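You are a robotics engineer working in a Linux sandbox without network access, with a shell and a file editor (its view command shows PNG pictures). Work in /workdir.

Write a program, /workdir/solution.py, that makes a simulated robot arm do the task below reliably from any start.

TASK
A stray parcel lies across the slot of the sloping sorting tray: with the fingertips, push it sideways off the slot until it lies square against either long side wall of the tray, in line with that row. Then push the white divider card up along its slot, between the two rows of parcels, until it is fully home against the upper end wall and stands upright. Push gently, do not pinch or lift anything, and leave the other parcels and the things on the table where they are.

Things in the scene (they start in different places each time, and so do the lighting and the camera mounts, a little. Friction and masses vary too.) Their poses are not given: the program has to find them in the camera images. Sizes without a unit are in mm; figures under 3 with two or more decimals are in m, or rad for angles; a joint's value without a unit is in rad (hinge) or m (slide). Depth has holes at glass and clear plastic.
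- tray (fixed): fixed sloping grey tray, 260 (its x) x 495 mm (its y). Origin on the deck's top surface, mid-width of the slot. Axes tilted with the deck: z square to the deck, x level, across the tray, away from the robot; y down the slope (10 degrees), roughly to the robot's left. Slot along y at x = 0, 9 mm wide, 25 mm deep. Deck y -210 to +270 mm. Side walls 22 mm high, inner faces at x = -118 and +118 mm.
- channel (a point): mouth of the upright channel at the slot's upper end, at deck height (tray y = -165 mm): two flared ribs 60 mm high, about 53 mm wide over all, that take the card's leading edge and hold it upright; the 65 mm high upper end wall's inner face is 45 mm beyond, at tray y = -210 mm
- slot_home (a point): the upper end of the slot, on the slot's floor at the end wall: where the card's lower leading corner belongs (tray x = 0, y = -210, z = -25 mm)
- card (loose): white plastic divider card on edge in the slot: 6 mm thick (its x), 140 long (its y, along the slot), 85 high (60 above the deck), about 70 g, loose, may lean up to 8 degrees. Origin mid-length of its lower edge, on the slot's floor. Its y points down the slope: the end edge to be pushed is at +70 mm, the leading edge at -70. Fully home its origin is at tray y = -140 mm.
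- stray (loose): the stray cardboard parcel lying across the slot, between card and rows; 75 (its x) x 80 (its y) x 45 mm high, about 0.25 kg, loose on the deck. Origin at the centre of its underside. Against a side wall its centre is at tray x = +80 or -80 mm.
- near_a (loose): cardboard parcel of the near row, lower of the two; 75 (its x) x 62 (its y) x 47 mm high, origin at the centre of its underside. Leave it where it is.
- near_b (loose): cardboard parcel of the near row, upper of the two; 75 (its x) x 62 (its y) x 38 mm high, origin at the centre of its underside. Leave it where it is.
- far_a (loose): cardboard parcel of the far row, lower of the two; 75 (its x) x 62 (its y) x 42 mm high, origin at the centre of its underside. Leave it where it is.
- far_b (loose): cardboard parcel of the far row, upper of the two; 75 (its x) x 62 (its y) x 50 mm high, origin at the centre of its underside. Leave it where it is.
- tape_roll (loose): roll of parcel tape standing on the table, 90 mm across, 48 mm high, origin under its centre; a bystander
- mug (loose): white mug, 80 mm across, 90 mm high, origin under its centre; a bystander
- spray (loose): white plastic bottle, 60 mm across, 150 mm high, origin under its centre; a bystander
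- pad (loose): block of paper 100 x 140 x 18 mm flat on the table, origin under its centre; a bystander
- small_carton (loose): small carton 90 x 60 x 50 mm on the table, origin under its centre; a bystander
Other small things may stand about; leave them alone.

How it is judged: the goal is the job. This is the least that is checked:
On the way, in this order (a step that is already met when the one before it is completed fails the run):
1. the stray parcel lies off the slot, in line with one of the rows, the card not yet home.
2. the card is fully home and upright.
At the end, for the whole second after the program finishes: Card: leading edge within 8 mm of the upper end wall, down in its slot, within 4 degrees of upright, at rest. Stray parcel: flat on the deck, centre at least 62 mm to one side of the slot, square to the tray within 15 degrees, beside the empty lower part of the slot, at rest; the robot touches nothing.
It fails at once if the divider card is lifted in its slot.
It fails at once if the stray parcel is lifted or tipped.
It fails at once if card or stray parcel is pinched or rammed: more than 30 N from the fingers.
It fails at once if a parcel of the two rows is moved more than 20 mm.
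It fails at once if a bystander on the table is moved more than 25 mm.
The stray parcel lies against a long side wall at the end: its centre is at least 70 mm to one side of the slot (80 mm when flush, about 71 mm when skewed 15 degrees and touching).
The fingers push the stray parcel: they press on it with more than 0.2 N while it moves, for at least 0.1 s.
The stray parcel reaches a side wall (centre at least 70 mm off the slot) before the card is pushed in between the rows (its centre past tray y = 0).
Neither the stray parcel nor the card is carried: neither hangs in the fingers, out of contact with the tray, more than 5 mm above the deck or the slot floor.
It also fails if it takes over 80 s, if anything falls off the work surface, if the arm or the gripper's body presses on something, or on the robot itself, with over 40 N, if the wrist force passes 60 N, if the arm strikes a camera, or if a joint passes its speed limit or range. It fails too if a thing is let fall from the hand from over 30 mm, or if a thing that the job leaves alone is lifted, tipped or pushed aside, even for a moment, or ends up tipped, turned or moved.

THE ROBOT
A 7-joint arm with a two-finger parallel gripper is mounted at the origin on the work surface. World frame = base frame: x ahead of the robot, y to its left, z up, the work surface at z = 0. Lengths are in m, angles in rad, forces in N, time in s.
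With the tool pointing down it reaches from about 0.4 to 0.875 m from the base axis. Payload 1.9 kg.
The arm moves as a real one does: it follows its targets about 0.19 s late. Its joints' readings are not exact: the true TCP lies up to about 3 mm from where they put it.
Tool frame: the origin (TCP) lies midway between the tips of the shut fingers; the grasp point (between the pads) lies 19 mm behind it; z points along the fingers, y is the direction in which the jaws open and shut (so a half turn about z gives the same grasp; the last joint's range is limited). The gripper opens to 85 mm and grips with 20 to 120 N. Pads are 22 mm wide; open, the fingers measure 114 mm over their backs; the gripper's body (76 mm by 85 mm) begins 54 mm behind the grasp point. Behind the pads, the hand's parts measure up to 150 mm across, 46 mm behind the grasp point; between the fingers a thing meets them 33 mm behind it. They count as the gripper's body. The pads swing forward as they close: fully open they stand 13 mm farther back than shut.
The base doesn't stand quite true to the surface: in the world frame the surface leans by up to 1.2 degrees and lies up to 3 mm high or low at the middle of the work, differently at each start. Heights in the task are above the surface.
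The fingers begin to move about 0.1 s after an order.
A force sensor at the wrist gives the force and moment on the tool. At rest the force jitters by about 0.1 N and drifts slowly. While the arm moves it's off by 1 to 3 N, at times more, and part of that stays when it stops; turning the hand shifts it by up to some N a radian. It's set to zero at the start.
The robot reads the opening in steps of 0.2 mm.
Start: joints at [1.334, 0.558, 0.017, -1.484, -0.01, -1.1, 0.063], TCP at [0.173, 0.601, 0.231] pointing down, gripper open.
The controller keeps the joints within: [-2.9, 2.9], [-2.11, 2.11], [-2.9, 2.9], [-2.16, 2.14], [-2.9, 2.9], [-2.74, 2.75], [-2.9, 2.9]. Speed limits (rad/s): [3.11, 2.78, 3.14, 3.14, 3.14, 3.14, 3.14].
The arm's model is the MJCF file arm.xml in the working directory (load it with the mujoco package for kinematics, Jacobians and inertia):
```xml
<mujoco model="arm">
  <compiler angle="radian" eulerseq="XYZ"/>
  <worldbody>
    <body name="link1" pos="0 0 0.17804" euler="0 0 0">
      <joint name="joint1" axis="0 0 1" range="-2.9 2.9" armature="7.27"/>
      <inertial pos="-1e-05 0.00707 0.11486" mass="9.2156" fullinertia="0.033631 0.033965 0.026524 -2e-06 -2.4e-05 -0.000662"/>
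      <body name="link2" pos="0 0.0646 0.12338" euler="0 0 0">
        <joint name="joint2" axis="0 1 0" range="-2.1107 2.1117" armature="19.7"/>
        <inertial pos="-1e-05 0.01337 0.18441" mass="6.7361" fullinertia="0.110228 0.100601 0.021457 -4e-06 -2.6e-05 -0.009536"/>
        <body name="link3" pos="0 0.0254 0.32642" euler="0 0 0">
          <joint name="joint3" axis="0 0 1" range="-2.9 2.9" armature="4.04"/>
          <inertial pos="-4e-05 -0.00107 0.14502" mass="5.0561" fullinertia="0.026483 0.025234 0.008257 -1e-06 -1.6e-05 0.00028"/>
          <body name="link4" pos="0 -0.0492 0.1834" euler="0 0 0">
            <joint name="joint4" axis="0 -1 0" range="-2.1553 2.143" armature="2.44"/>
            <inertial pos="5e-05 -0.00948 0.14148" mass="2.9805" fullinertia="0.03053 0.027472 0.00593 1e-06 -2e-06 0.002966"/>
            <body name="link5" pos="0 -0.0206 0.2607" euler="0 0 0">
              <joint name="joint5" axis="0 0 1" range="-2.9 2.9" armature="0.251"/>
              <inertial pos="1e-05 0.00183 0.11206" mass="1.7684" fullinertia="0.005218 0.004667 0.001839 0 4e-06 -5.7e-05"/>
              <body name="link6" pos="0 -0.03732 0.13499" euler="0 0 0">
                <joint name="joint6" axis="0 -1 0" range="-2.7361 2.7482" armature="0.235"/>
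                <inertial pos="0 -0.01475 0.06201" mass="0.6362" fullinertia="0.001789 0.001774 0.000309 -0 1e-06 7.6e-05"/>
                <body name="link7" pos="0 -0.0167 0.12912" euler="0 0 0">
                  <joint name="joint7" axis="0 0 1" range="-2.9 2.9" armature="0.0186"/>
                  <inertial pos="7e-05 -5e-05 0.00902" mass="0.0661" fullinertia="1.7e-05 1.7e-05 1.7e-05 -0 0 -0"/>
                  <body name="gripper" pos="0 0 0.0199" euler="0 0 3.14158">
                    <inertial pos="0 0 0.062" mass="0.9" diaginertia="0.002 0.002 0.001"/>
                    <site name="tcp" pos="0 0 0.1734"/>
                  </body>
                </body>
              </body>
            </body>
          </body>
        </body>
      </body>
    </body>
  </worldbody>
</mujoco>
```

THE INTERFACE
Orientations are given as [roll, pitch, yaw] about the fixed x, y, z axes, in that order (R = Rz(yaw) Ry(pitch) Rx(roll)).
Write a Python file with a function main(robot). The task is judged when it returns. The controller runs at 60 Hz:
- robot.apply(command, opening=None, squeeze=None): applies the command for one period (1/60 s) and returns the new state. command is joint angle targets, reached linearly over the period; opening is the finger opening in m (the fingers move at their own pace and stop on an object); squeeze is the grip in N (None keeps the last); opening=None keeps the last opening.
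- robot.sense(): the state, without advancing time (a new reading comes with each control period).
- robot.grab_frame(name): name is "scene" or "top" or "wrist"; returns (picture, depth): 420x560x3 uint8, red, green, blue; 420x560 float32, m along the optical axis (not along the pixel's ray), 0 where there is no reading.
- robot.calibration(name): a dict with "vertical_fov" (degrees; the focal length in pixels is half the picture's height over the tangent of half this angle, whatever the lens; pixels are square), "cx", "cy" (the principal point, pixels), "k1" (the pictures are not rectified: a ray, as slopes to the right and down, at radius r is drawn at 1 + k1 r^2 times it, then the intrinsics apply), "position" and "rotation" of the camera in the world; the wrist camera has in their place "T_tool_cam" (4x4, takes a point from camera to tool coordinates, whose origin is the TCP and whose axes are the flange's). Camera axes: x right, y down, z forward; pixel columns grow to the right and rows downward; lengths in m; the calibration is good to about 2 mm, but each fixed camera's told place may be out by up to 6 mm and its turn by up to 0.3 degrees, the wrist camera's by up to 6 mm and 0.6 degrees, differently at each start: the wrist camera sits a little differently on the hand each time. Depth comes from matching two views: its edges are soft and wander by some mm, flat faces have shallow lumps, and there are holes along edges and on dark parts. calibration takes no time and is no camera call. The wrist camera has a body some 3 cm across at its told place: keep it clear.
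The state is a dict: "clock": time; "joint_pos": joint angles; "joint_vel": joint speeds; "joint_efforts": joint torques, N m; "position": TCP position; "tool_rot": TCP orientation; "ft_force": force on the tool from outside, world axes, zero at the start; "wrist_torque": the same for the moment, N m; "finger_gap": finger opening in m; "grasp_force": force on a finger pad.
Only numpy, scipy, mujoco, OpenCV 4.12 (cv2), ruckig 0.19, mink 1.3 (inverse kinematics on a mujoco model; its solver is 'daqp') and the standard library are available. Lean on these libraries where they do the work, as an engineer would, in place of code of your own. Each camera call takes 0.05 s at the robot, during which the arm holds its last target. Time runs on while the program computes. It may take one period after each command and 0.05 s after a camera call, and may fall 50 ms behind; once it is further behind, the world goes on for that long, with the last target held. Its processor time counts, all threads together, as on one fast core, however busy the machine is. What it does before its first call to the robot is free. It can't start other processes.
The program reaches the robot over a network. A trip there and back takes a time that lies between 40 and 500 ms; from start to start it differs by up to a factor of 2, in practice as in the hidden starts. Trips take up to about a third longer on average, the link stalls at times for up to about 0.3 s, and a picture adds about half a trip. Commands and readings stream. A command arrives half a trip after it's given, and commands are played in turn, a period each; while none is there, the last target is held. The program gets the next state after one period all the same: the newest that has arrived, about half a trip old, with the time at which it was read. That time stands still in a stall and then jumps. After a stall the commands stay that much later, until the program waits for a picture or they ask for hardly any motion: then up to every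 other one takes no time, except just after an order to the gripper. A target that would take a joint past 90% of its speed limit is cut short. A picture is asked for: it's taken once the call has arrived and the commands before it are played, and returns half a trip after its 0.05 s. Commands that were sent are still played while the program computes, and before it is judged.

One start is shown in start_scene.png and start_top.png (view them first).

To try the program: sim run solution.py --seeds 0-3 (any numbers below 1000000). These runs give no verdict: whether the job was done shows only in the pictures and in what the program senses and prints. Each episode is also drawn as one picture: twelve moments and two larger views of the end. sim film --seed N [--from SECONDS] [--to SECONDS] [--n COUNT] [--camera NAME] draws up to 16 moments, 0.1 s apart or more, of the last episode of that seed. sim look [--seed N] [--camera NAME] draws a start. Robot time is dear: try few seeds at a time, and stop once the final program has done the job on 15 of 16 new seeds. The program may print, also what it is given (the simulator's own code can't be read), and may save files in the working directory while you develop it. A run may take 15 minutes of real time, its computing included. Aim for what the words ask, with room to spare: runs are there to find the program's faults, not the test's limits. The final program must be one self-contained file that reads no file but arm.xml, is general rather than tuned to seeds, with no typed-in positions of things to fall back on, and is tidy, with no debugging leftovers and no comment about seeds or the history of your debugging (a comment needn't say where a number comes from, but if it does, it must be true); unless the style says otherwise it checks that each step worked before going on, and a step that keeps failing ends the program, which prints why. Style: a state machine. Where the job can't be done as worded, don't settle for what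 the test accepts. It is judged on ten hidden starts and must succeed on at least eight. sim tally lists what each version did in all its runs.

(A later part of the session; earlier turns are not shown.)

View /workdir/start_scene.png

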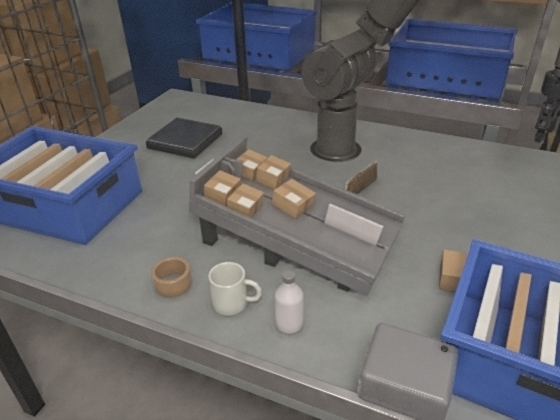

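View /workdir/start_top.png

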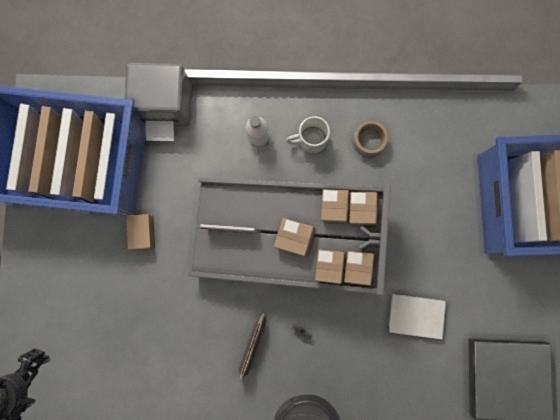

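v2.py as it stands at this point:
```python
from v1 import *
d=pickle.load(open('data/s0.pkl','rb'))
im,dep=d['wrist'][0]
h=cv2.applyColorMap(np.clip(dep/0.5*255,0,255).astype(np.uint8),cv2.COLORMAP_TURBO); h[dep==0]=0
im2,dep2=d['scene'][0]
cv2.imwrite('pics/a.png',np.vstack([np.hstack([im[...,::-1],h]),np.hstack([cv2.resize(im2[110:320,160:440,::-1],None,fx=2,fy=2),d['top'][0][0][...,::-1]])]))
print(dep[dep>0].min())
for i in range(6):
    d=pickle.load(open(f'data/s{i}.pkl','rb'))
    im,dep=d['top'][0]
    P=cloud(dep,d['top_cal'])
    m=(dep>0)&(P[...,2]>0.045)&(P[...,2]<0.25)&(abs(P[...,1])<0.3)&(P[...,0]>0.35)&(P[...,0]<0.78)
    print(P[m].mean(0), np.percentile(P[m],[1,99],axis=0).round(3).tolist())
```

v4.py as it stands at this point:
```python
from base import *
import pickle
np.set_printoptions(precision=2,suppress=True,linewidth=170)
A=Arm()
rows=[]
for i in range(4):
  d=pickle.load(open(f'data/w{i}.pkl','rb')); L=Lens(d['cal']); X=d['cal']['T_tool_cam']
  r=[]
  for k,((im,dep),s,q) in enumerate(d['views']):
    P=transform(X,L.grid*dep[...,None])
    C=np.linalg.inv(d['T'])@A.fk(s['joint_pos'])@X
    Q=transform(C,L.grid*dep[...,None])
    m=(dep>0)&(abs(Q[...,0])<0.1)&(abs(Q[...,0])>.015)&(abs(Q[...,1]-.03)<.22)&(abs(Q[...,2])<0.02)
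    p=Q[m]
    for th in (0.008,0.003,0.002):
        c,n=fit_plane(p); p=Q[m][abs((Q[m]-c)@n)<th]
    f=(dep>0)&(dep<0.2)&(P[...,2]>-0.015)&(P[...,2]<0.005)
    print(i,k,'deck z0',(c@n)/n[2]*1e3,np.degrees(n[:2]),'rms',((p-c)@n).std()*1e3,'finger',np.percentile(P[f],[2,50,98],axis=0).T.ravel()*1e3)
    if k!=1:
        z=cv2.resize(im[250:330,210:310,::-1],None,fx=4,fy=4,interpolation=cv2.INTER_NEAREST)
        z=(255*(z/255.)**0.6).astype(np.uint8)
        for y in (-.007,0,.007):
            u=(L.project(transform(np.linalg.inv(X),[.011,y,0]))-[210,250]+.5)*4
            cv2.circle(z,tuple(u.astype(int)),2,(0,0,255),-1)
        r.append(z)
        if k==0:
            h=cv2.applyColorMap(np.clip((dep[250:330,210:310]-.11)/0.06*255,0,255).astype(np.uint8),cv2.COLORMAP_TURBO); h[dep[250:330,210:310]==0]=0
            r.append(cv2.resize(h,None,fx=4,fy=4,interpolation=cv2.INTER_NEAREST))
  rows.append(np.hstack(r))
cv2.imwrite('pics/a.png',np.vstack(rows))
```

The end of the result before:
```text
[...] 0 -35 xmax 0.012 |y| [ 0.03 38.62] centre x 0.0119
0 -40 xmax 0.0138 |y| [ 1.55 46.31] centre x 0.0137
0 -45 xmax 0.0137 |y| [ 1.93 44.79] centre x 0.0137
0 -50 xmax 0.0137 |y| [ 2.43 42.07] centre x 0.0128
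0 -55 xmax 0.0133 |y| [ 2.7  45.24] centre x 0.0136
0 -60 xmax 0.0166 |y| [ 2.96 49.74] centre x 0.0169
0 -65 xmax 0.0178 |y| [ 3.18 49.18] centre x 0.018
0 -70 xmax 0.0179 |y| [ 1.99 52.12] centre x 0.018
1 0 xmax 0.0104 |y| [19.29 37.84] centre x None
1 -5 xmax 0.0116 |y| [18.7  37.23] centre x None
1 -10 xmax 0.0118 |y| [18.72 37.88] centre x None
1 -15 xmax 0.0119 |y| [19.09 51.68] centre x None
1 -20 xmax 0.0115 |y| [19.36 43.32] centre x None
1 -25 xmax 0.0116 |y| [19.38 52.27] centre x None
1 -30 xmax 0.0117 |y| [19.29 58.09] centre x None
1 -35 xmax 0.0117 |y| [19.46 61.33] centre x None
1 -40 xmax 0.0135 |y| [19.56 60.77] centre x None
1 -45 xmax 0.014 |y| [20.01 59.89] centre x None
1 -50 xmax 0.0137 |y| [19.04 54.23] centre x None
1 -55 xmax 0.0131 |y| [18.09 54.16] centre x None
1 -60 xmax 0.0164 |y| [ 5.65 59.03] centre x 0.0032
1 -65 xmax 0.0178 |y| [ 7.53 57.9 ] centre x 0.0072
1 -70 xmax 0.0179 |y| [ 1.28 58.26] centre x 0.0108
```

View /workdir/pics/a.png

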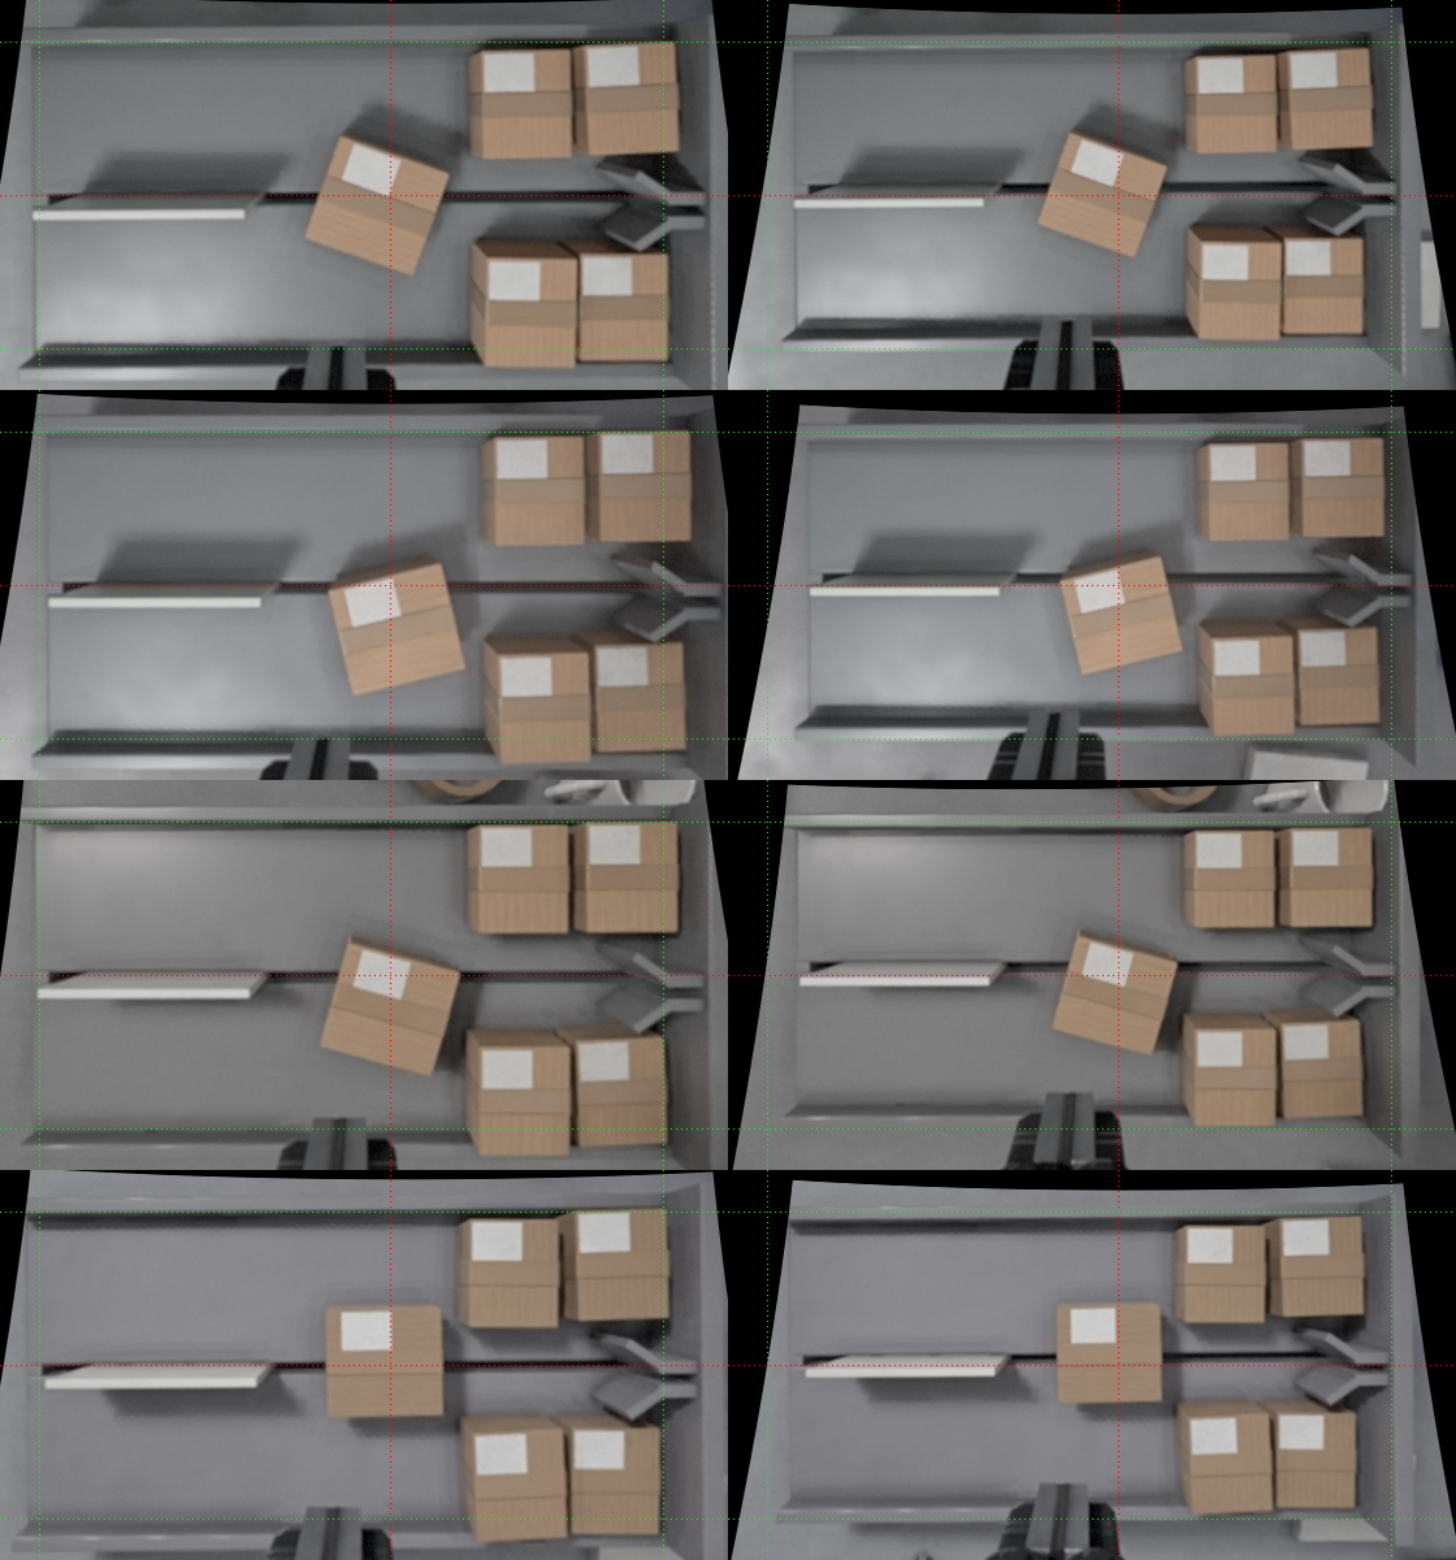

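```bash
cd /workdir; cat > solution.py <<'E'
"""Push the stray parcel against the tray's near wall, then push the divider card home.

The top camera finds the tray roughly. Everything else is measured with the wrist camera,
whose mounting is corrected by looking at the fingertips. Each push runs by position to
just short of its stop, creeps on until the wrist feels the stop, and is then checked in
a new picture. Lengths are in m, and in the tray's frame unless said otherwise.
"""
from collections import Counter, deque

import cv2
import mink
import mujoco
import numpy as np
from ruckig import InputParameter, Ruckig, Trajectory
from scipy import ndimage
from scipy.optimize import least_squares
from scipy.spatial.transform import Rotation, Slerp

cv2.setNumThreads(1)

# Sizes of the things and of the hand.
SLOPE = np.radians(10)
SIDE_WALL_X = 0.118
DECK_END_Y = 0.270
END_WALL_Y, END_WALL_TOP, END_WALL_THICKNESS = -0.210, 0.065, 0.015
STRAY_HALF, STRAY_TOP = np.array([0.0375, 0.040]), 0.045
CARD_LENGTH, CARD_TOP, CARD_HEIGHT = 0.140, 0.060, 0.085
PAD_HALF_WIDTH = 0.011

# How the hand is held. Spread fingers square the parcel as they push it. For the card the
# hand leans back, so that only the shut fingertips touch it, low down.
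FOR_STRAY = Rotation.from_euler("xyz", [180, 0, 0], degrees=True).as_matrix()
CARD_LEAN = np.radians(12)
FOR_CARD = Rotation.from_euler("xyzx".replace("y", "")[:2], [np.pi, -np.pi / 2]).as_matrix()
FOR_CARD = Rotation.from_euler("x", -CARD_LEAN).as_matrix() @ FOR_CARD
SPREAD, SHUT, SQUEEZE = 0.046, 0.0, 40.0

# Motion and force.
PERIOD = 1 / 60
HOVER = 0.095  # TCP height that clears everything on the tray
RUN_UP = 0.014  # gap between fingers and thing when the hand comes down
ROW_GAP = 0.018  # least gap kept between the stray parcel and the row
TRAVEL_SPEED, APPROACH_SPEED, PUSH_SPEED, CREEP_SPEED = 0.25, 0.10, 0.035, 0.002
CREEP_RANGE = 0.005  # the stop is felt for this far either side of where it was seen
STOP_FORCE, JAM_FORCE = 2.5, 10.0
TRIES, TIME_LIMIT = 3, 76.0


class Failure(Exception):
    """A step did not work; the message says why."""


# ---------------------------------------------------------------- geometry

def pose(rotation=np.eye(3), position=(0, 0, 0)):
    matrix = np.eye(4)
    matrix[:3, :3], matrix[:3, 3] = rotation, position
    return matrix


def turn(yaw):
    return Rotation.from_euler("z", yaw).as_matrix()


def transform(matrix, points):
    return np.asarray(points) @ matrix[:3, :3].T + matrix[:3, 3]


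def within(points, **ranges):
    """Mask of the points whose named coordinates lie in the given ranges."""
    mask = np.ones(points.shape[:-1], bool)
    for axis, (low, high) in ranges.items():
        value = points[..., "xyz".index(axis)]
        mask &= (value > low) & (value < high)
    return mask


def need(mask, count, what):
    if np.count_nonzero(mask) < count:
        raise Failure(f"cannot see {what}")
    return mask


def fit_plane(points):
    """Centre of the points, and axes whose z is their plane's upward normal."""
    centre = points.mean(0)
    normal = np.linalg.svd(points - centre, full_matrices=False)[2][2]
    normal *= np.sign(normal[2])
    across = np.cross([0, 1, 0], normal)
    across /= np.linalg.norm(across)
    return centre, np.column_stack([across, np.cross(normal, across), normal])


def largest_part(mask):
    labels, count = ndimage.label(mask)
    return labels == 1 + np.argmax(np.bincount(labels.ravel(), minlength=count + 2)[1:])


def opened(mask, size):
    kernel = cv2.getStructuringElement(cv2.MORPH_ELLIPSE, (size, size))
    return cv2.morphologyEx(mask.astype(np.uint8), cv2.MORPH_OPEN, kernel) > 0


# ---------------------------------------------------------------- vision

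def pixel_rays(calibration, height=420, width=560):
    """Each pixel's undistorted ray in camera axes, scaled to unit depth."""
    focal = height / 2 / np.tan(np.radians(calibration["vertical_fov"]) / 2)
    matrix = np.array([[focal, 0, calibration["cx"]], [0, focal, calibration["cy"]], [0, 0, 1]])
    pixels = np.dstack(np.meshgrid(np.arange(width), np.arange(height))).astype(float)
    slopes = cv2.undistortPoints(pixels.reshape(-1, 1, 2), matrix,
                                 np.array([calibration["k1"], 0, 0, 0]))
    return np.dstack([slopes.reshape(height, width, 2), np.ones((height, width))])


class View:
    """A depth picture, its holes filled from the nearest reading, and the camera's pose."""

    def __init__(self, rays, depth, camera):
        nearest = ndimage.distance_transform_edt(depth == 0, return_distances=False,
                                                 return_indices=True)
        self.rays, self.camera = rays, camera
        self.cloud = rays * depth[tuple(nearest)][..., None]

    def points(self, frame):
        return transform(np.linalg.inv(frame) @ self.camera, self.cloud)

    def on_plane(self, frame, mask, value, axis=2):
        """Where the masked pixels' rays meet a plane of the frame; free of depth noise."""
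        camera = np.linalg.inv(frame) @ self.camera
        rays = self.rays[mask] @ camera[:3, :3].T
        return camera[:3, 3] + rays * ((value - camera[axis, 3]) / rays[:, [axis]])


def rough_tray(view):
    """The tray's world pose to about a centimetre: the biggest plane with the deck's slope."""
    cloud = view.points(pose())
    zone = within(cloud, x=(0.25, 0.90), y=(-0.45, 0.45), z=(0.03, 0.25))
    sample = cloud[need(zone, 3000, "the tray")][::7]
    a, b, c = sample[np.random.default_rng(0).integers(len(sample), size=(3, 1500))]
    normals = np.cross(b - a, c - a)
    normals *= (np.sign(normals[:, 2]) / (np.linalg.norm(normals, axis=1) + 1e-12))[:, None]
    sloped = abs(np.arccos(normals[:, 2]) - SLOPE) < np.radians(4)
    sloped = need(sloped & (normals[:, 1] > abs(normals[:, 0])), 1, "a sloping deck")
    normals, a = normals[sloped], a[sloped]
    best = np.argmax((abs(sample @ normals.T - np.sum(normals * a, 1)) < 0.005).sum(0))
    centre, normal = a[best], normals[best]
    for _ in range(3):
        deck = opened(zone & (abs((cloud - centre) @ normal) < 0.008), 5)
        deck &= largest_part(ndimage.maximum_filter(deck, 7))
        centre, axes = fit_plane(cloud[need(deck, 2000, "the deck")][::3])
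        normal = axes[:, 2]

    offsets = cloud[deck] - centre
    choices = [axes @ turn(yaw) for yaw in np.radians(np.arange(-40, 40, 0.5))]
    axes = min(choices, key=lambda r: np.ptp(np.percentile(offsets[::2] @ r[:, 0], [1, 99])))
    low, high = np.percentile(offsets @ axes, [0.5, 99.5], axis=0)
    if abs(high[0] - low[0] - 2 * SIDE_WALL_X) > 0.03:
        raise Failure("the sloping surface in view is not as wide as the tray")
    return pose(axes, centre + axes @ [(low[0] + high[0]) / 2, high[1] - DECK_END_Y, 0])


def fingertip_error(view, tool):
    """How far from their true place the shut pads appear, in tool axes."""
    cloud = view.points(tool)
    band = within(cloud, x=(0, 0.022), y=(-0.02, 0.02), z=(-0.028, -0.012))
    side = np.percentile(cloud[need(band, 300, "the fingertips"), 0], 80)
    face = band & (abs(cloud[..., 0] - side) < 0.0015)
    side = np.median(cloud[face, 0])
    middle = np.percentile(view.on_plane(tool, face, side, axis=0)[:, 1], [10, 90]).mean()

    pads = within(cloud, x=(-0.01, 0.025), y=(middle - 0.004, middle + 0.004), z=(-0.03, 0.04))
    columns = np.flatnonzero(pads.any(0))
    edge = np.zeros_like(pads)
    edge[pads.argmax(0)[columns], columns] = True
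    tip = np.percentile(view.on_plane(tool, edge, side, axis=0)[:, 2], 70)
    error = np.array([side - PAD_HALF_WIDTH, middle, tip])
    if np.linalg.norm(error) > 0.014:
        raise Failure("the fingertips are not where the wrist camera should see them")
    return error


def fit_deck(view, tray):
    """The tray's pose, moved onto the deck's plane as this view sees it."""
    cloud = view.points(tray)[::3, ::3]
    cloud = cloud[need(within(cloud, x=(-0.1, 0.1), y=(-0.2, 0.25), z=(-0.035, 0.03)),
                       500, "the deck")]
    centre, normal = np.median(cloud, 0), np.array([0, 0, 1.0])
    for band in (0.008, 0.003, 0.002):
        centre, axes = fit_plane(cloud[need(abs((cloud - centre) @ normal) < band, 300, "the deck")])
        normal = axes[:, 2]
    return tray @ pose(axes, [0, 0, centre @ normal / normal[2]])


def slot_middle(view, tray):
    """A point (x, y) on the tray's centre line, from the slot above the card."""
    slot = within(view.points(tray), x=(-0.03, 0.03), y=(-0.15, 0.05), z=(-0.04, -0.005))
    return np.median(view.on_plane(tray, need(slot, 100, "the slot"), 0), 0)[:2]


def walls_middle(view, tray):
    """A point (x, y) on the tray's centre line, from the side walls beside the card."""
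    cloud = view.points(tray)
    faces = []
    for x in (-SIDE_WALL_X, SIDE_WALL_X):
        face = within(cloud, x=(x - 0.009, x + 0.009), y=(0.10, 0.25), z=(0.006, 0.015))
        faces.append(np.median(cloud[need(face, 40, "a side wall")], 0)[:2])
    return np.mean(faces, 0)


def end_wall_error(view, tray):
    """How far down the slope of its nominal place the upper end wall is seen."""
    top = within(view.points(tray), x=(-0.11, 0.11), y=(-0.26, -0.18), z=(0.059, 0.072))
    top = view.on_plane(tray, top, END_WALL_TOP)
    top = top[need(abs(top[:, 0]) > 0.035, 200, "the end wall")]
    return np.median(top[:, 1]) - (END_WALL_Y - END_WALL_THICKNESS / 2)


def find_stray(view, tray, row_end=None):
    """The stray parcel's centre (x, y) and yaw, from the outline of its top."""
    cloud = view.points(tray)
    tops = within(cloud, x=(-0.13, 0.13), y=(-0.12, 0.20), z=(STRAY_TOP - 0.012, STRAY_TOP + 0.008))
    if row_end is not None:
        tops &= ~within(cloud, x=(-0.13, -0.03), y=(-0.12, row_end + 0.002))
    labels, _ = ndimage.label(opened(tops, 15))
    below_rows = need((labels > 0) & (cloud[..., 1] > -0.03), 1000, "the stray parcel")
    top = labels == np.argmax(np.bincount(labels[below_rows]))
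    outline = view.on_plane(tray, top & ~ndimage.binary_erosion(top), STRAY_TOP)[:, :2]

    def distance(guess):
        local = (outline - guess[:2]) @ turn(guess[2])[:2, :2]
        return np.max(abs(local) - STRAY_HALF, axis=1)

    centre, _, degrees = cv2.minAreaRect(outline.astype(np.float32))
    fit = least_squares(distance, [*centre, np.radians((degrees + 45) % 90 - 45)],
                        loss="soft_l1", f_scale=0.002, x_scale=[1, 1, 25])
    if np.percentile(abs(fit.fun), 80) > 0.005:
        raise Failure("the outline on the deck does not match the stray parcel")
    return fit.x[:2], fit.x[2]


def find_row_end(view, tray, stray, yaw):
    """The y of the near row's lower end."""
    cloud = view.points(tray)
    cloud = cloud[within(cloud, x=(-0.115, -0.035), y=(-0.15, 0), z=(0.025, 0.055))]
    off_stray = np.max(abs((cloud[:, :2] - stray) @ turn(yaw)[:2, :2]) - STRAY_HALF, 1) > 0.006
    return np.percentile(cloud[need(off_stray, 500, "the near row"), 1], 99.5)


def find_card(view, tray):
    """The y of the card's trailing edge, and the x and z of its top."""
    cloud = view.points(tray)
    top = within(cloud, x=(-0.02, 0.02), y=(-0.15, 0.29), z=(CARD_TOP - 0.012, CARD_TOP + 0.015))
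    top = need(top & largest_part(ndimage.maximum_filter(top, 9)), 150, "the card")
    height = np.percentile(cloud[top, 2], 75)
    outline = view.on_plane(tray, top, CARD_TOP)
    return np.percentile(outline[:, 1], 99.5), np.median(outline[:, 0]), height


# ---------------------------------------------------------------- motion

def profile(distance, speed, acceleration):
    """Shares of a distance covered at each control period of a jerk-limited move."""
    distance = max(distance, 1e-6)
    move = InputParameter(1)
    move.current_position, move.target_position = [0.0], [distance]
    move.max_velocity, move.max_acceleration = [speed], [acceleration]
    move.max_jerk = [8 * acceleration]
    path = Trajectory(1)
    Ruckig(1).calculate(move, path)
    times = np.minimum(np.arange(PERIOD, path.duration + PERIOD, PERIOD), path.duration)
    return [min(max(path.at_time(t)[0][0] / distance, 0.0), 1.0) for t in times]


class Arm:
    """Streams joint targets to the robot. Poses are the TCP's, in the world."""

    def __init__(self, robot):
        model = mujoco.MjModel.from_xml_path("arm.xml")
        self.config = mink.Configuration(model)
        self.tcp_task = mink.FrameTask("tcp", "site", position_cost=1.0, orientation_cost=0.5)
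        self.elbow_task = mink.PostureTask(model, cost=[0, 0, 0.01, 0, 0, 0, 0])
        self.elbow_task.set_target(np.zeros(7))
        self.limits = [mink.ConfigurationLimit(model, min_distance_from_limits=0.02)]
        self.robot = robot
        self.state = robot.sense()
        self.joints = np.array(self.state["joint_pos"])
        self.target = self.forward(self.joints)
        self.opening = None
        self.forces = deque([self.state["ft_force"]], maxlen=12)

    def forward(self, joints):
        self.config.update(joints)
        return self.config.get_transform_frame_to_world("tcp", "site").as_matrix()

    def inverse(self, goal, steps):
        self.config.update(self.joints)
        self.tcp_task.set_target(mink.SE3.from_matrix(goal))
        for _ in range(steps):
            step = mink.solve_ik(self.config, [self.tcp_task, self.elbow_task], 1.0, "daqp",
                                 damping=1e-6, limits=self.limits)
            self.config.integrate_inplace(step, 0.3 / max(abs(step).max(), 0.3))
        if np.linalg.norm(self.tcp_task.compute_error(self.config)[:3]) > 0.003:
            raise Failure("the arm cannot reach that far")
        return self.config.q.copy()

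    def send(self, joints):
        self.joints = joints
        self.state = self.robot.apply(joints, opening=self.opening, squeeze=SQUEEZE)
        self.forces.append(self.state["ft_force"])

    def force(self, periods):
        return np.mean(list(self.forces)[-periods:], axis=0)

    def swing(self, goal):
        """Move through free space, straight in the joints."""
        start, end = self.joints, self.inverse(goal, 30)
        for share in profile(abs(end - start).max(), 1.1, 2.0):
            self.send(start + share * (end - start))
        self.target = goal

    def line(self, goal, speed, stop=None):
        """Move in a straight line; returns True if stop() ended the move."""
        start = self.target
        rotations = Rotation.from_matrix([start[:3, :3], goal[:3, :3]])
        blend = Slerp([0, 1], rotations)
        shift = goal[:3, 3] - start[:3, 3]
        angle = (rotations[0].inv() * rotations[1]).magnitude()
        for share in profile(max(np.linalg.norm(shift), 0.2 * angle), speed, max(3 * speed, 0.1)):
            target = pose(blend(share).as_matrix(), start[:3, 3] + share * shift)
            self.send(self.inverse(target, 2))
            self.target = target
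            if stop and stop():
                return True
        return False

    def settle(self, tolerance=0.001, stop=None):
        """Hold until arm and fingers have caught up; returns True if stop() ended the wait."""
        position = self.forward(self.joints)[:3, 3]
        calm = 0
        for _ in range(150):
            self.send(self.joints)
            if stop and stop():
                return True
            arrived = (np.linalg.norm(self.state["position"] - position) < tolerance
                       and abs(self.state["joint_vel"]).max() < 0.02
                       and abs(self.state["finger_gap"] - self.opening) < 0.002)
            calm = calm + 1 if arrived else 0
            if calm >= 6:
                return False
        raise Failure("the arm or the fingers do not reach their target")

    def guarded(self, goal, speed, settle=True):
        """Move in a straight line on which nothing should resist much."""
        rest = self.force(6)

        def jammed():
            return np.linalg.norm(self.force(3) - rest) > JAM_FORCE

        if self.line(goal, speed, jammed) or (settle and self.settle(stop=jammed)):
            raise Failure("the fingers met something unexpected")

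    def push_to_stop(self, seen, direction):
        """Push up to a pose at which a stop was seen; returns whether the stop was felt."""
        def along(distance):
            return pose(seen[:3, :3], seen[:3, 3] + distance * direction)

        self.guarded(along(-CREEP_RANGE), PUSH_SPEED)
        rest = self.force(6)

        def felt():
            return (rest - self.force(3)) @ direction > STOP_FORCE

        return self.line(along(CREEP_RANGE), CREEP_SPEED, felt) or self.settle(stop=felt)

    def back_off(self, direction):
        """Take the load off at once, by drawing back from where the fingers really are."""
        goal = pose(self.target[:3, :3], self.state["position"] - RUN_UP * direction)
        self.line(goal, APPROACH_SPEED)


# ---------------------------------------------------------------- the job

class Job:
    """The state machine: each state is a method that returns the next, or raises Failure."""

    def __init__(self, robot):
        self.robot = robot
        self.arm = Arm(robot)
        wrist = robot.calibration("wrist")
        self.wrist_rays, self.mount = pixel_rays(wrist), np.array(wrist["T_tool_cam"])
        self.tray = None  # world pose, as fitted in the latest view
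        self.home = None  # world pose of the tray as fitted at its upper end
        self.stray = self.stray_yaw = self.row_end = self.card_end = None
        self.pushing = None  # world direction of the push, while the hand is down
        self.stop_felt = False

    def run(self):
        after_failure = {self.push_stray: self.check_stray, self.push_card: self.check_card}
        visits = Counter()
        state, reason = self.find_tray, ""
        while state:
            visits[state] += 1
            if visits[state] > TRIES or self.arm.state["clock"] > TIME_LIMIT:
                why = "too many tries" if visits[state] > TRIES else "out of time"
                print(f"Giving up before {state.__name__}, {why}. {reason}")
                return
            try:
                state = state()
            except Failure as failure:
                reason = f"{state.__name__} failed: {failure}."
                print(reason)
                self.withdraw()
                state = after_failure.get(state, state)
        print("Done: the stray parcel is against the wall and the card is home and upright.")

    # -- helpers

    def at(self, hand, x, y, z):
        return self.tray @ pose(hand, (x, y, z))

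    def look(self):
        self.arm.settle()
        _, depth = self.robot.grab_frame("wrist")
        tool = self.arm.forward(self.robot.sense()["joint_pos"])
        return View(self.wrist_rays, depth, tool @ self.mount), tool

    def look_from(self, y, z, centre_line):
        """Look down on the slot, and fit the tray's height and centre line there."""
        self.arm.opening = SPREAD
        self.arm.line(self.at(FOR_CARD, 0, y, z), TRAVEL_SPEED)
        view, _ = self.look()
        tray = fit_deck(view, self.tray)
        self.tray = tray @ pose(position=(centre_line(view, tray)[0], 0, 0))
        return view

    def look_at_home(self):
        view = self.look_from(-0.11, 0.13, slot_middle)
        self.tray = self.tray @ pose(position=(0, end_wall_error(view, self.tray), 0))
        return view

    def come_down(self, hand, x, y, z, direction):
        self.arm.line(self.at(hand, x, y, HOVER), TRAVEL_SPEED)
        self.arm.settle(tolerance=0.003)
        self.pushing = direction
        self.arm.guarded(self.at(hand, x, y, z), APPROACH_SPEED)

    def withdraw(self):
        """Leave the pushed thing straight backwards, and only then rise."""
        if self.pushing is None:
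            return
        self.arm.back_off(self.pushing)
        self.pushing = None
        above = np.linalg.inv(self.tray) @ self.arm.target
        above[2, 3] = HOVER + 0.01
        self.arm.line(self.tray @ above, TRAVEL_SPEED)

    # -- states

    def find_tray(self):
        top = self.robot.calibration("top")
        camera = pose(Rotation.from_euler("xyz", top["rotation"]).as_matrix(), top["position"])
        _, depth = self.robot.grab_frame("top")
        self.tray = rough_tray(View(pixel_rays(top), depth, camera))
        return self.survey

    def survey(self):
        self.arm.opening = SHUT
        self.arm.swing(self.at(FOR_STRAY, 0, 0.02, 0.28))
        view, tool = self.look()
        error = fingertip_error(view, tool)
        self.mount[:3, 3] -= error
        view.camera = tool @ self.mount

        tray = fit_deck(view, self.tray)
        tray = tray @ pose(position=(slot_middle(view, tray)[0], end_wall_error(view, tray), 0))
        for _ in range(2):
            (x0, y0), (x1, y1) = slot_middle(view, tray), walls_middle(view, tray)
            slant = (x1 - x0) / (y1 - y0)
            tray = tray @ pose(turn(-np.arctan(slant)), (x0 - slant * y0, 0, 0))
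        self.tray = tray
        self.stray, self.stray_yaw = find_stray(view, tray)
        self.row_end = find_row_end(view, tray, self.stray, self.stray_yaw)
        return self.push_stray

    def push_stray(self):
        """Push towards the robot: the other way, the hand would start too near the base."""
        face = self.stray + turn(self.stray_yaw)[:2, 0] * STRAY_HALF[0]
        touch = face[0] + PAD_HALF_WIDTH + STRAY_HALF[1] * abs(np.tan(self.stray_yaw))
        at_wall = -SIDE_WALL_X + 2 * STRAY_HALF[0] + PAD_HALF_WIDTH
        lane = max(face[1], self.row_end + ROW_GAP + STRAY_HALF[1])
        direction = -self.tray[:3, 0]

        # The fingers sink a little on the way, so that their friction never lifts the parcel.
        self.arm.opening = SPREAD
        self.come_down(FOR_STRAY, touch + RUN_UP, face[1], 0.013, direction)
        if touch - at_wall > 0.05:
            self.arm.guarded(self.at(FOR_STRAY, touch, face[1], 0.013), PUSH_SPEED, settle=False)
            self.arm.guarded(self.at(FOR_STRAY, touch - 0.04, lane, 0.012), PUSH_SPEED, settle=False)
        self.stop_felt = self.arm.push_to_stop(self.at(FOR_STRAY, at_wall, lane, 0.011), direction)
        self.withdraw()
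        return self.check_stray

    def check_stray(self):
        view = self.look_from(self.stray[1] + 0.06, 0.14, slot_middle)
        self.stray, self.stray_yaw = find_stray(view, self.tray, self.row_end)
        gap = self.stray[0] - STRAY_HALF[0] + SIDE_WALL_X
        print(f"Stray parcel: {gap * 1000:.1f} mm from the wall, "
              f"{np.degrees(self.stray_yaw):.1f} degrees askew, wall felt: {self.stop_felt}.")
        if gap > 0.003 or abs(self.stray_yaw) > np.radians(4):
            return self.push_stray
        return self.find_home

    def find_home(self):
        self.look_at_home()
        self.home = self.tray
        return self.find_card

    def find_card(self):
        view = self.look_from(0.25, 0.12, walls_middle)
        self.card_end, _, _ = find_card(view, self.tray)
        return self.push_card

    def push_card(self):
        reach = PAD_HALF_WIDTH * np.cos(CARD_LEAN)
        at_home = self.home @ pose(FOR_CARD, (0, END_WALL_Y + CARD_LENGTH + reach, 0.010))
        direction = -self.home[:3, 1]

        # The fingers sink a little on the way, so that their friction never lifts the card.
        self.arm.opening = SHUT
        self.come_down(FOR_CARD, 0, self.card_end + reach + RUN_UP, 0.015, direction)
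        self.stop_felt = self.arm.push_to_stop(at_home, direction)
        self.withdraw()
        return self.check_card

    def check_card(self):
        view = self.look_at_home()
        self.home = self.tray
        self.card_end, top_x, top_z = find_card(view, self.tray)
        gap = self.card_end - CARD_LENGTH - END_WALL_Y
        lean = np.degrees(np.arctan2(top_x, CARD_HEIGHT))
        print(f"Card: {gap * 1000:.1f} mm from the end wall, leaning {lean:.1f} degrees, "
              f"top at {top_z * 1000:.1f} mm, wall felt: {self.stop_felt}.")
        if gap > 0.004 or abs(lean) > 3 or top_z > CARD_TOP + 0.004:
            return self.push_card
        return None


def main(robot):
    Job(robot).run()
E
python - <<'E'
import re
s=open('/workdir/solution.py').read()
s=s.replace('''FOR_CARD = Rotation.from_euler("xyzx".replace("y", "")[:2], [np.pi, -np.pi / 2]).as_matrix()
FOR_CARD = Rotation.from_euler("x", -CARD_LEAN).as_matrix() @ FOR_CARD
''','''FOR_CARD = Rotation.from_euler("xzx", [np.pi, -np.pi / 2, -CARD_LEAN]).as_matrix()
''')
open('/workdir/solution.py','w').write(s)
E
cat > t3.py <<'E'
from solution import *
import pickle,time
np.set_printoptions(precision=2,suppress=True,linewidth=170)
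print(FOR_CARD)
class R:
    def sense(s): return dict(joint_pos=np.zeros(7),ft_force=np.zeros(3))
A=Arm(R())
for i in range(6):
    d=pickle.load(open(f'data/s{i}.pkl','rb')); c=d['top_cal']
    V=View(pixel_rays(c),d['top'][0][1],pose(Rotation.from_euler('xyz',c['rotation']).as_matrix(),c['position']))
    T=rough_tray(V); print(T[:3,3]*1e3,Rotation.from_matrix(T[:3,:3]).as_euler('xyz',degrees=True))
    p=V.points(T); m=within(p,x=(-.12,.12),y=(.285,.5))&(V.points(pose())[...,2]>.065)
    print('   behind',m.sum(), p[m].min(0) if m.any() else '',p[m].max(0) if m.any() else '')
for i in range(4):
  d=pickle.load(open(f'data/w{i}.pkl','rb')); rays=pixel_rays(d['cal']); X=d['cal']['T_tool_cam'].copy()
  for k,((im,dep),s,q) in enumerate(d['views']):
    t=time.time()
    tool=A.forward(s['joint_pos']); view=View(rays,dep,tool@X)
    if k==0:
        e=fingertip_error(view,tool); print(i,'err',e*1e3); X[:3,3]-=e; view.camera=tool@X
        tray = fit_deck(view, d['T'])
        tray = tray @ pose(position=(slot_middle(view, tray)[0], end_wall_error(view, tray), 0))
        for _ in range(2):
            (x0, y0), (x1, y1) = slot_middle(view, tray), walls_middle(view, tray)
            slant = (x1 - x0) / (y1 - y0)
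            tray = tray @ pose(turn(-np.arctan(slant)), (x0 - slant * y0, 0, 0))
        st,yaw=find_stray(view,tray); print('  stray',st*1e3,np.degrees(yaw),'row',find_row_end(view,tray,st,yaw),'card',find_card(view,tray),time.time()-t)
    else:
        T=fit_deck(view,tray)
        if k==1: st,yaw=find_stray(view,T); print('  stray',st*1e3,np.degrees(yaw))
        if k<3: print('  slot',slot_middle(view,T)*1e3)
        if k==3: print('  walls',walls_middle(view,T)*1e3,find_card(view,T))
E
python t3.py
```

```text
[[ 0.   -1.   -0.  ]
 [-0.98 -0.   -0.21]
 [ 0.21  0.   -0.98]]
[542.58 -33.72 109.14] [ -9.64   0.12 -11.34]
   behind 169 [-0.12  0.45  0.03] [-0.    0.5   0.15]
[546.9  -32.64 100.79] [-10.28   1.57   8.85]
   behind 111 [0.08 0.48 0.1 ] [0.12 0.5  0.15]
[562.06  30.75 101.48] [-9.31 -0.45 11.36]
   behind 502 [0.07 0.42 0.04] [0.12 0.5  0.14]
[507.46 -43.16 104.69] [-10.22  -1.32   2.46]
   behind 43 [0.07 0.49 0.13] [0.12 0.5  0.15]
[552.98   2.29 104.52] [-10.41   0.94  -5.9 ]
   behind 1279 [-0.06  0.46  0.05] [0.12 0.5  0.15]
[550.91  29.07  98.63] [-9.13  0.59 -3.46]
   behind 1766 [-0.04  0.43  0.04] [0.12 0.5  0.14]
0 err [-2.04  1.72 -6.19]
  stray [1.76 2.27] -20.156571846160652 row -0.07065278119126256 card (np.float64(0.2286582415512051), np.float64(0.0009547833323323013), np.float64(0.05875495641258871)) 0.24397945404052734
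  stray [2.33 1.17] -20.16608061443703
  slot [  0.02 -97.11]
  slot [  0.45 -99.1 ]
  walls [  1.88 169.18] (np.float64(0.21490234281270837), np.float64(0.0016840514614755498), np.float64(0.059897996632873055))
1 err [-1.19 -4.36 -5.65]
  stray [-20.87  -1.6 ] 13.70931791146838 row -0.06990138424561393 card (np.float64(0.2254873629608369), np.float64(0.0012818103877109827), np.float64(0.05874549157604142)) 0.2301473617553711
  stray [-20.57  -1.41] 14.53682579132606
  slot [  0.5  -92.26]
  slot [ -1.24 -96.45]
  walls [  1.63 167.9 ] (np.float64(0.22165769223891987), np.float64(0.001174727530799025), np.float64(0.06003537244997206))
2 err [-3.01  0.44 -3.16]
  stray [-14.03  -8.  ] -15.278001062188464 row -0.010732614985546163 card (np.float64(0.22332865327052678), np.float64(0.001016419809741903), np.float64(0.05863062069634126)) 0.22174453735351562
  stray [-13.72  -7.86] -15.827117416687088
  slot [ -0.43 -97.95]
  slot [  -2.67 -104.42]
  walls [ -1.52 170.24] (np.float64(0.20991932431483404), np.float64(-0.0016841121860522658), np.float64(0.05987373692274141))
3 err [ 1.53 -0.34 -5.29]
  stray [ 9.65 -7.34] 0.17037406832623164 row -0.06604414699314097 card (np.float64(0.21487195861805963), np.float64(0.001139960407860241), np.float64(0.05866626072320097)) 0.22208333015441895
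  stray [10.29 -7.78] 0.8914065291898854
  slot [ -0.08 -97.96]
  slot [  -0.75 -103.12]
  walls [  0.95 169.28] (np.float64(0.20760976326971936), np.float64(0.000989779583631882), np.float64(0.05997969638558629))
```

```bash
cd /workdir; python - <<'E'
s=open('solution.py').read()
a=s.index('    cloud = view.points(tray)\n    cloud = cloud[within(cloud, x=(-0.115')
b=s.index('def find_card(view')
s=s[:a]+'''    cloud = view.points(tray)
    off_stray = np.max(abs((cloud[..., :2] - stray) @ turn(yaw)[:2, :2]) - STRAY_HALF, 2) > 0.004
    row = opened(off_stray & within(cloud, x=(-0.13, -0.03), y=(-0.15, 0), z=(0.033, 0.055)), 11)
    return np.percentile(cloud[need(row, 500, "the near row"), 1], 99.5)


'''+s[b:]
open('solution.py','w').write(s)
E
python t3.py | grep row
cat > wrap.txt <<'E'

import pickle
_main=main
class Rec:
    def __init__(s,r): s.r=r; s.log=[]; s.frames=[]; s.marks=[]
    def apply(s,q,**k):
        st=s.r.apply(q,**k); s.log.append((np.array(q),st)); return st
    def sense(s): return s.r.sense()
    def calibration(s,n): return s.r.calibration(n)
    def grab_frame(s,n):
        f=s.r.grab_frame(n); s.frames.append((n,f,s.r.sense())); return f
def main(robot):
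    r=Rec(robot); job=Job(r); o=Arm.push_to_stop; info=[]
    def p(self,seen,d):
        i=len(r.log)
        try: res=o(self,seen,d)
        finally: r.marks.append((i,len(r.log),seen,d))
        print('  stop at %.1f mm past seen, t=%.1f'%((self.state['position']-seen[:3,3])@d*1e3,self.state['clock']))
        return res
    Arm.push_to_stop=p
    m0=job.mount.copy()
    try: job.run()
    finally:
        key=round(float(robot.calibration('top')['position'][0])*1e6)
        print('key',key,'tip',((m0-job.mount)[:3,3]*1e3).round(1),'stray',job.stray,'row',job.row_end)
        pickle.dump(dict(log=r.log,frames=r.frames,marks=r.marks,tray=job.tray,mount=job.mount,cal=robot.calibration('wrist'),top=robot.calibration('top')),open(f'data/r{key}.pkl','wb'))
E
cat solution.py wrap.txt > dev.py; sim run dev.py --seeds 0-1
```

```text
  stray [1.76 2.27] -20.156571846160652 row -0.07134013792252902 card (np.float64(0.2286582415512051), np.float64(0.0009547833323323013), np.float64(0.05875495641258871)) 0.26102304458618164
  stray [-20.87  -1.6 ] 13.70931791146838 row -0.07039092815223519 card (np.float64(0.2254873629608369), np.float64(0.0012818103877109827), np.float64(0.05874549157604142)) 0.26169753074645996
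  stray [-14.03  -8.  ] -15.278001062188464 row -0.06831110493823332 card (np.float64(0.22332865327052678), np.float64(0.001016419809741903), np.float64(0.05863062069634126)) 0.256622314453125
  stray [ 9.65 -7.34] 0.17037406832623164 row -0.0663698963266811 card (np.float64(0.21487195861805963), np.float64(0.001139960407860241), np.float64(0.05866626072320097)) 0.2312777042388916
seed 0: ran (69.04 s, 0.22 s of it while the program computed)
  peaks (forces smoothed over 0.04 s; joint_speed as a share of its limit): {'wrist_N': 47.58, 'joint_speed': 0.47}
  printed:
    push_stray failed: the fingers met something unexpected.
    Stray parcel: 4.8 mm from the wall, -6.8 degrees askew, wall felt: False.
      stop at 1.6 mm past seen, t=23.9
    Stray parcel: 1.3 mm from the wall, -0.2 degrees askew, wall felt: True.
    push_card failed: the fingers met something unexpected.
    Card: 21.9 mm from the end wall, leaning -1.1 degrees, top at 59.7 mm, wall felt: True.
    push_card failed: the fingers met something unexpected.
    Card: 9.7 mm from the end wall, leaning -0.1 degrees, top at 59.7 mm, wall felt: True.
      stop at 1.9 mm past seen, t=64.3
    Card: -2.7 mm from the end wall, leaning -0.4 degrees, top at 59.8 mm, wall felt: True.
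    Done: the stray parcel is against the wall and the card is home and upright.
    key 420218 tip [-2.1  1.8 -5.1] stray [-0.07921344 -0.00478223] row -0.06902399702661356
seed 1: ran (50.39 s, 0.19 s of it while the program computed)
  peaks (forces smoothed over 0.04 s; joint_speed as a share of its limit): {'wrist_N': 38.57, 'joint_speed': 0.47}
  printed:
      stop at 0.4 mm past seen, t=13.5
    Stray parcel: 2.0 mm from the wall, 0.2 degrees askew, wall felt: True.
    push_card failed: the fingers met something unexpected.
    Card: 10.4 mm from the end wall, leaning -0.4 degrees, top at 59.8 mm, wall felt: True.
      stop at 1.9 mm past seen, t=46.1
    Card: -3.4 mm from the end wall, leaning 0.2 degrees, top at 59.9 mm, wall felt: True.
    Done: the stray parcel is against the wall and the card is home and upright.
    key 423716 tip [-1.3 -4.5 -4.7] stray [-0.0785336   0.00738874] row -0.07020902627090456
seed 0 drawn, picture: /workdir/pics/film_12_0.png
seed 1 drawn, picture: /workdir/pics/film_12_1.png
2 run
```

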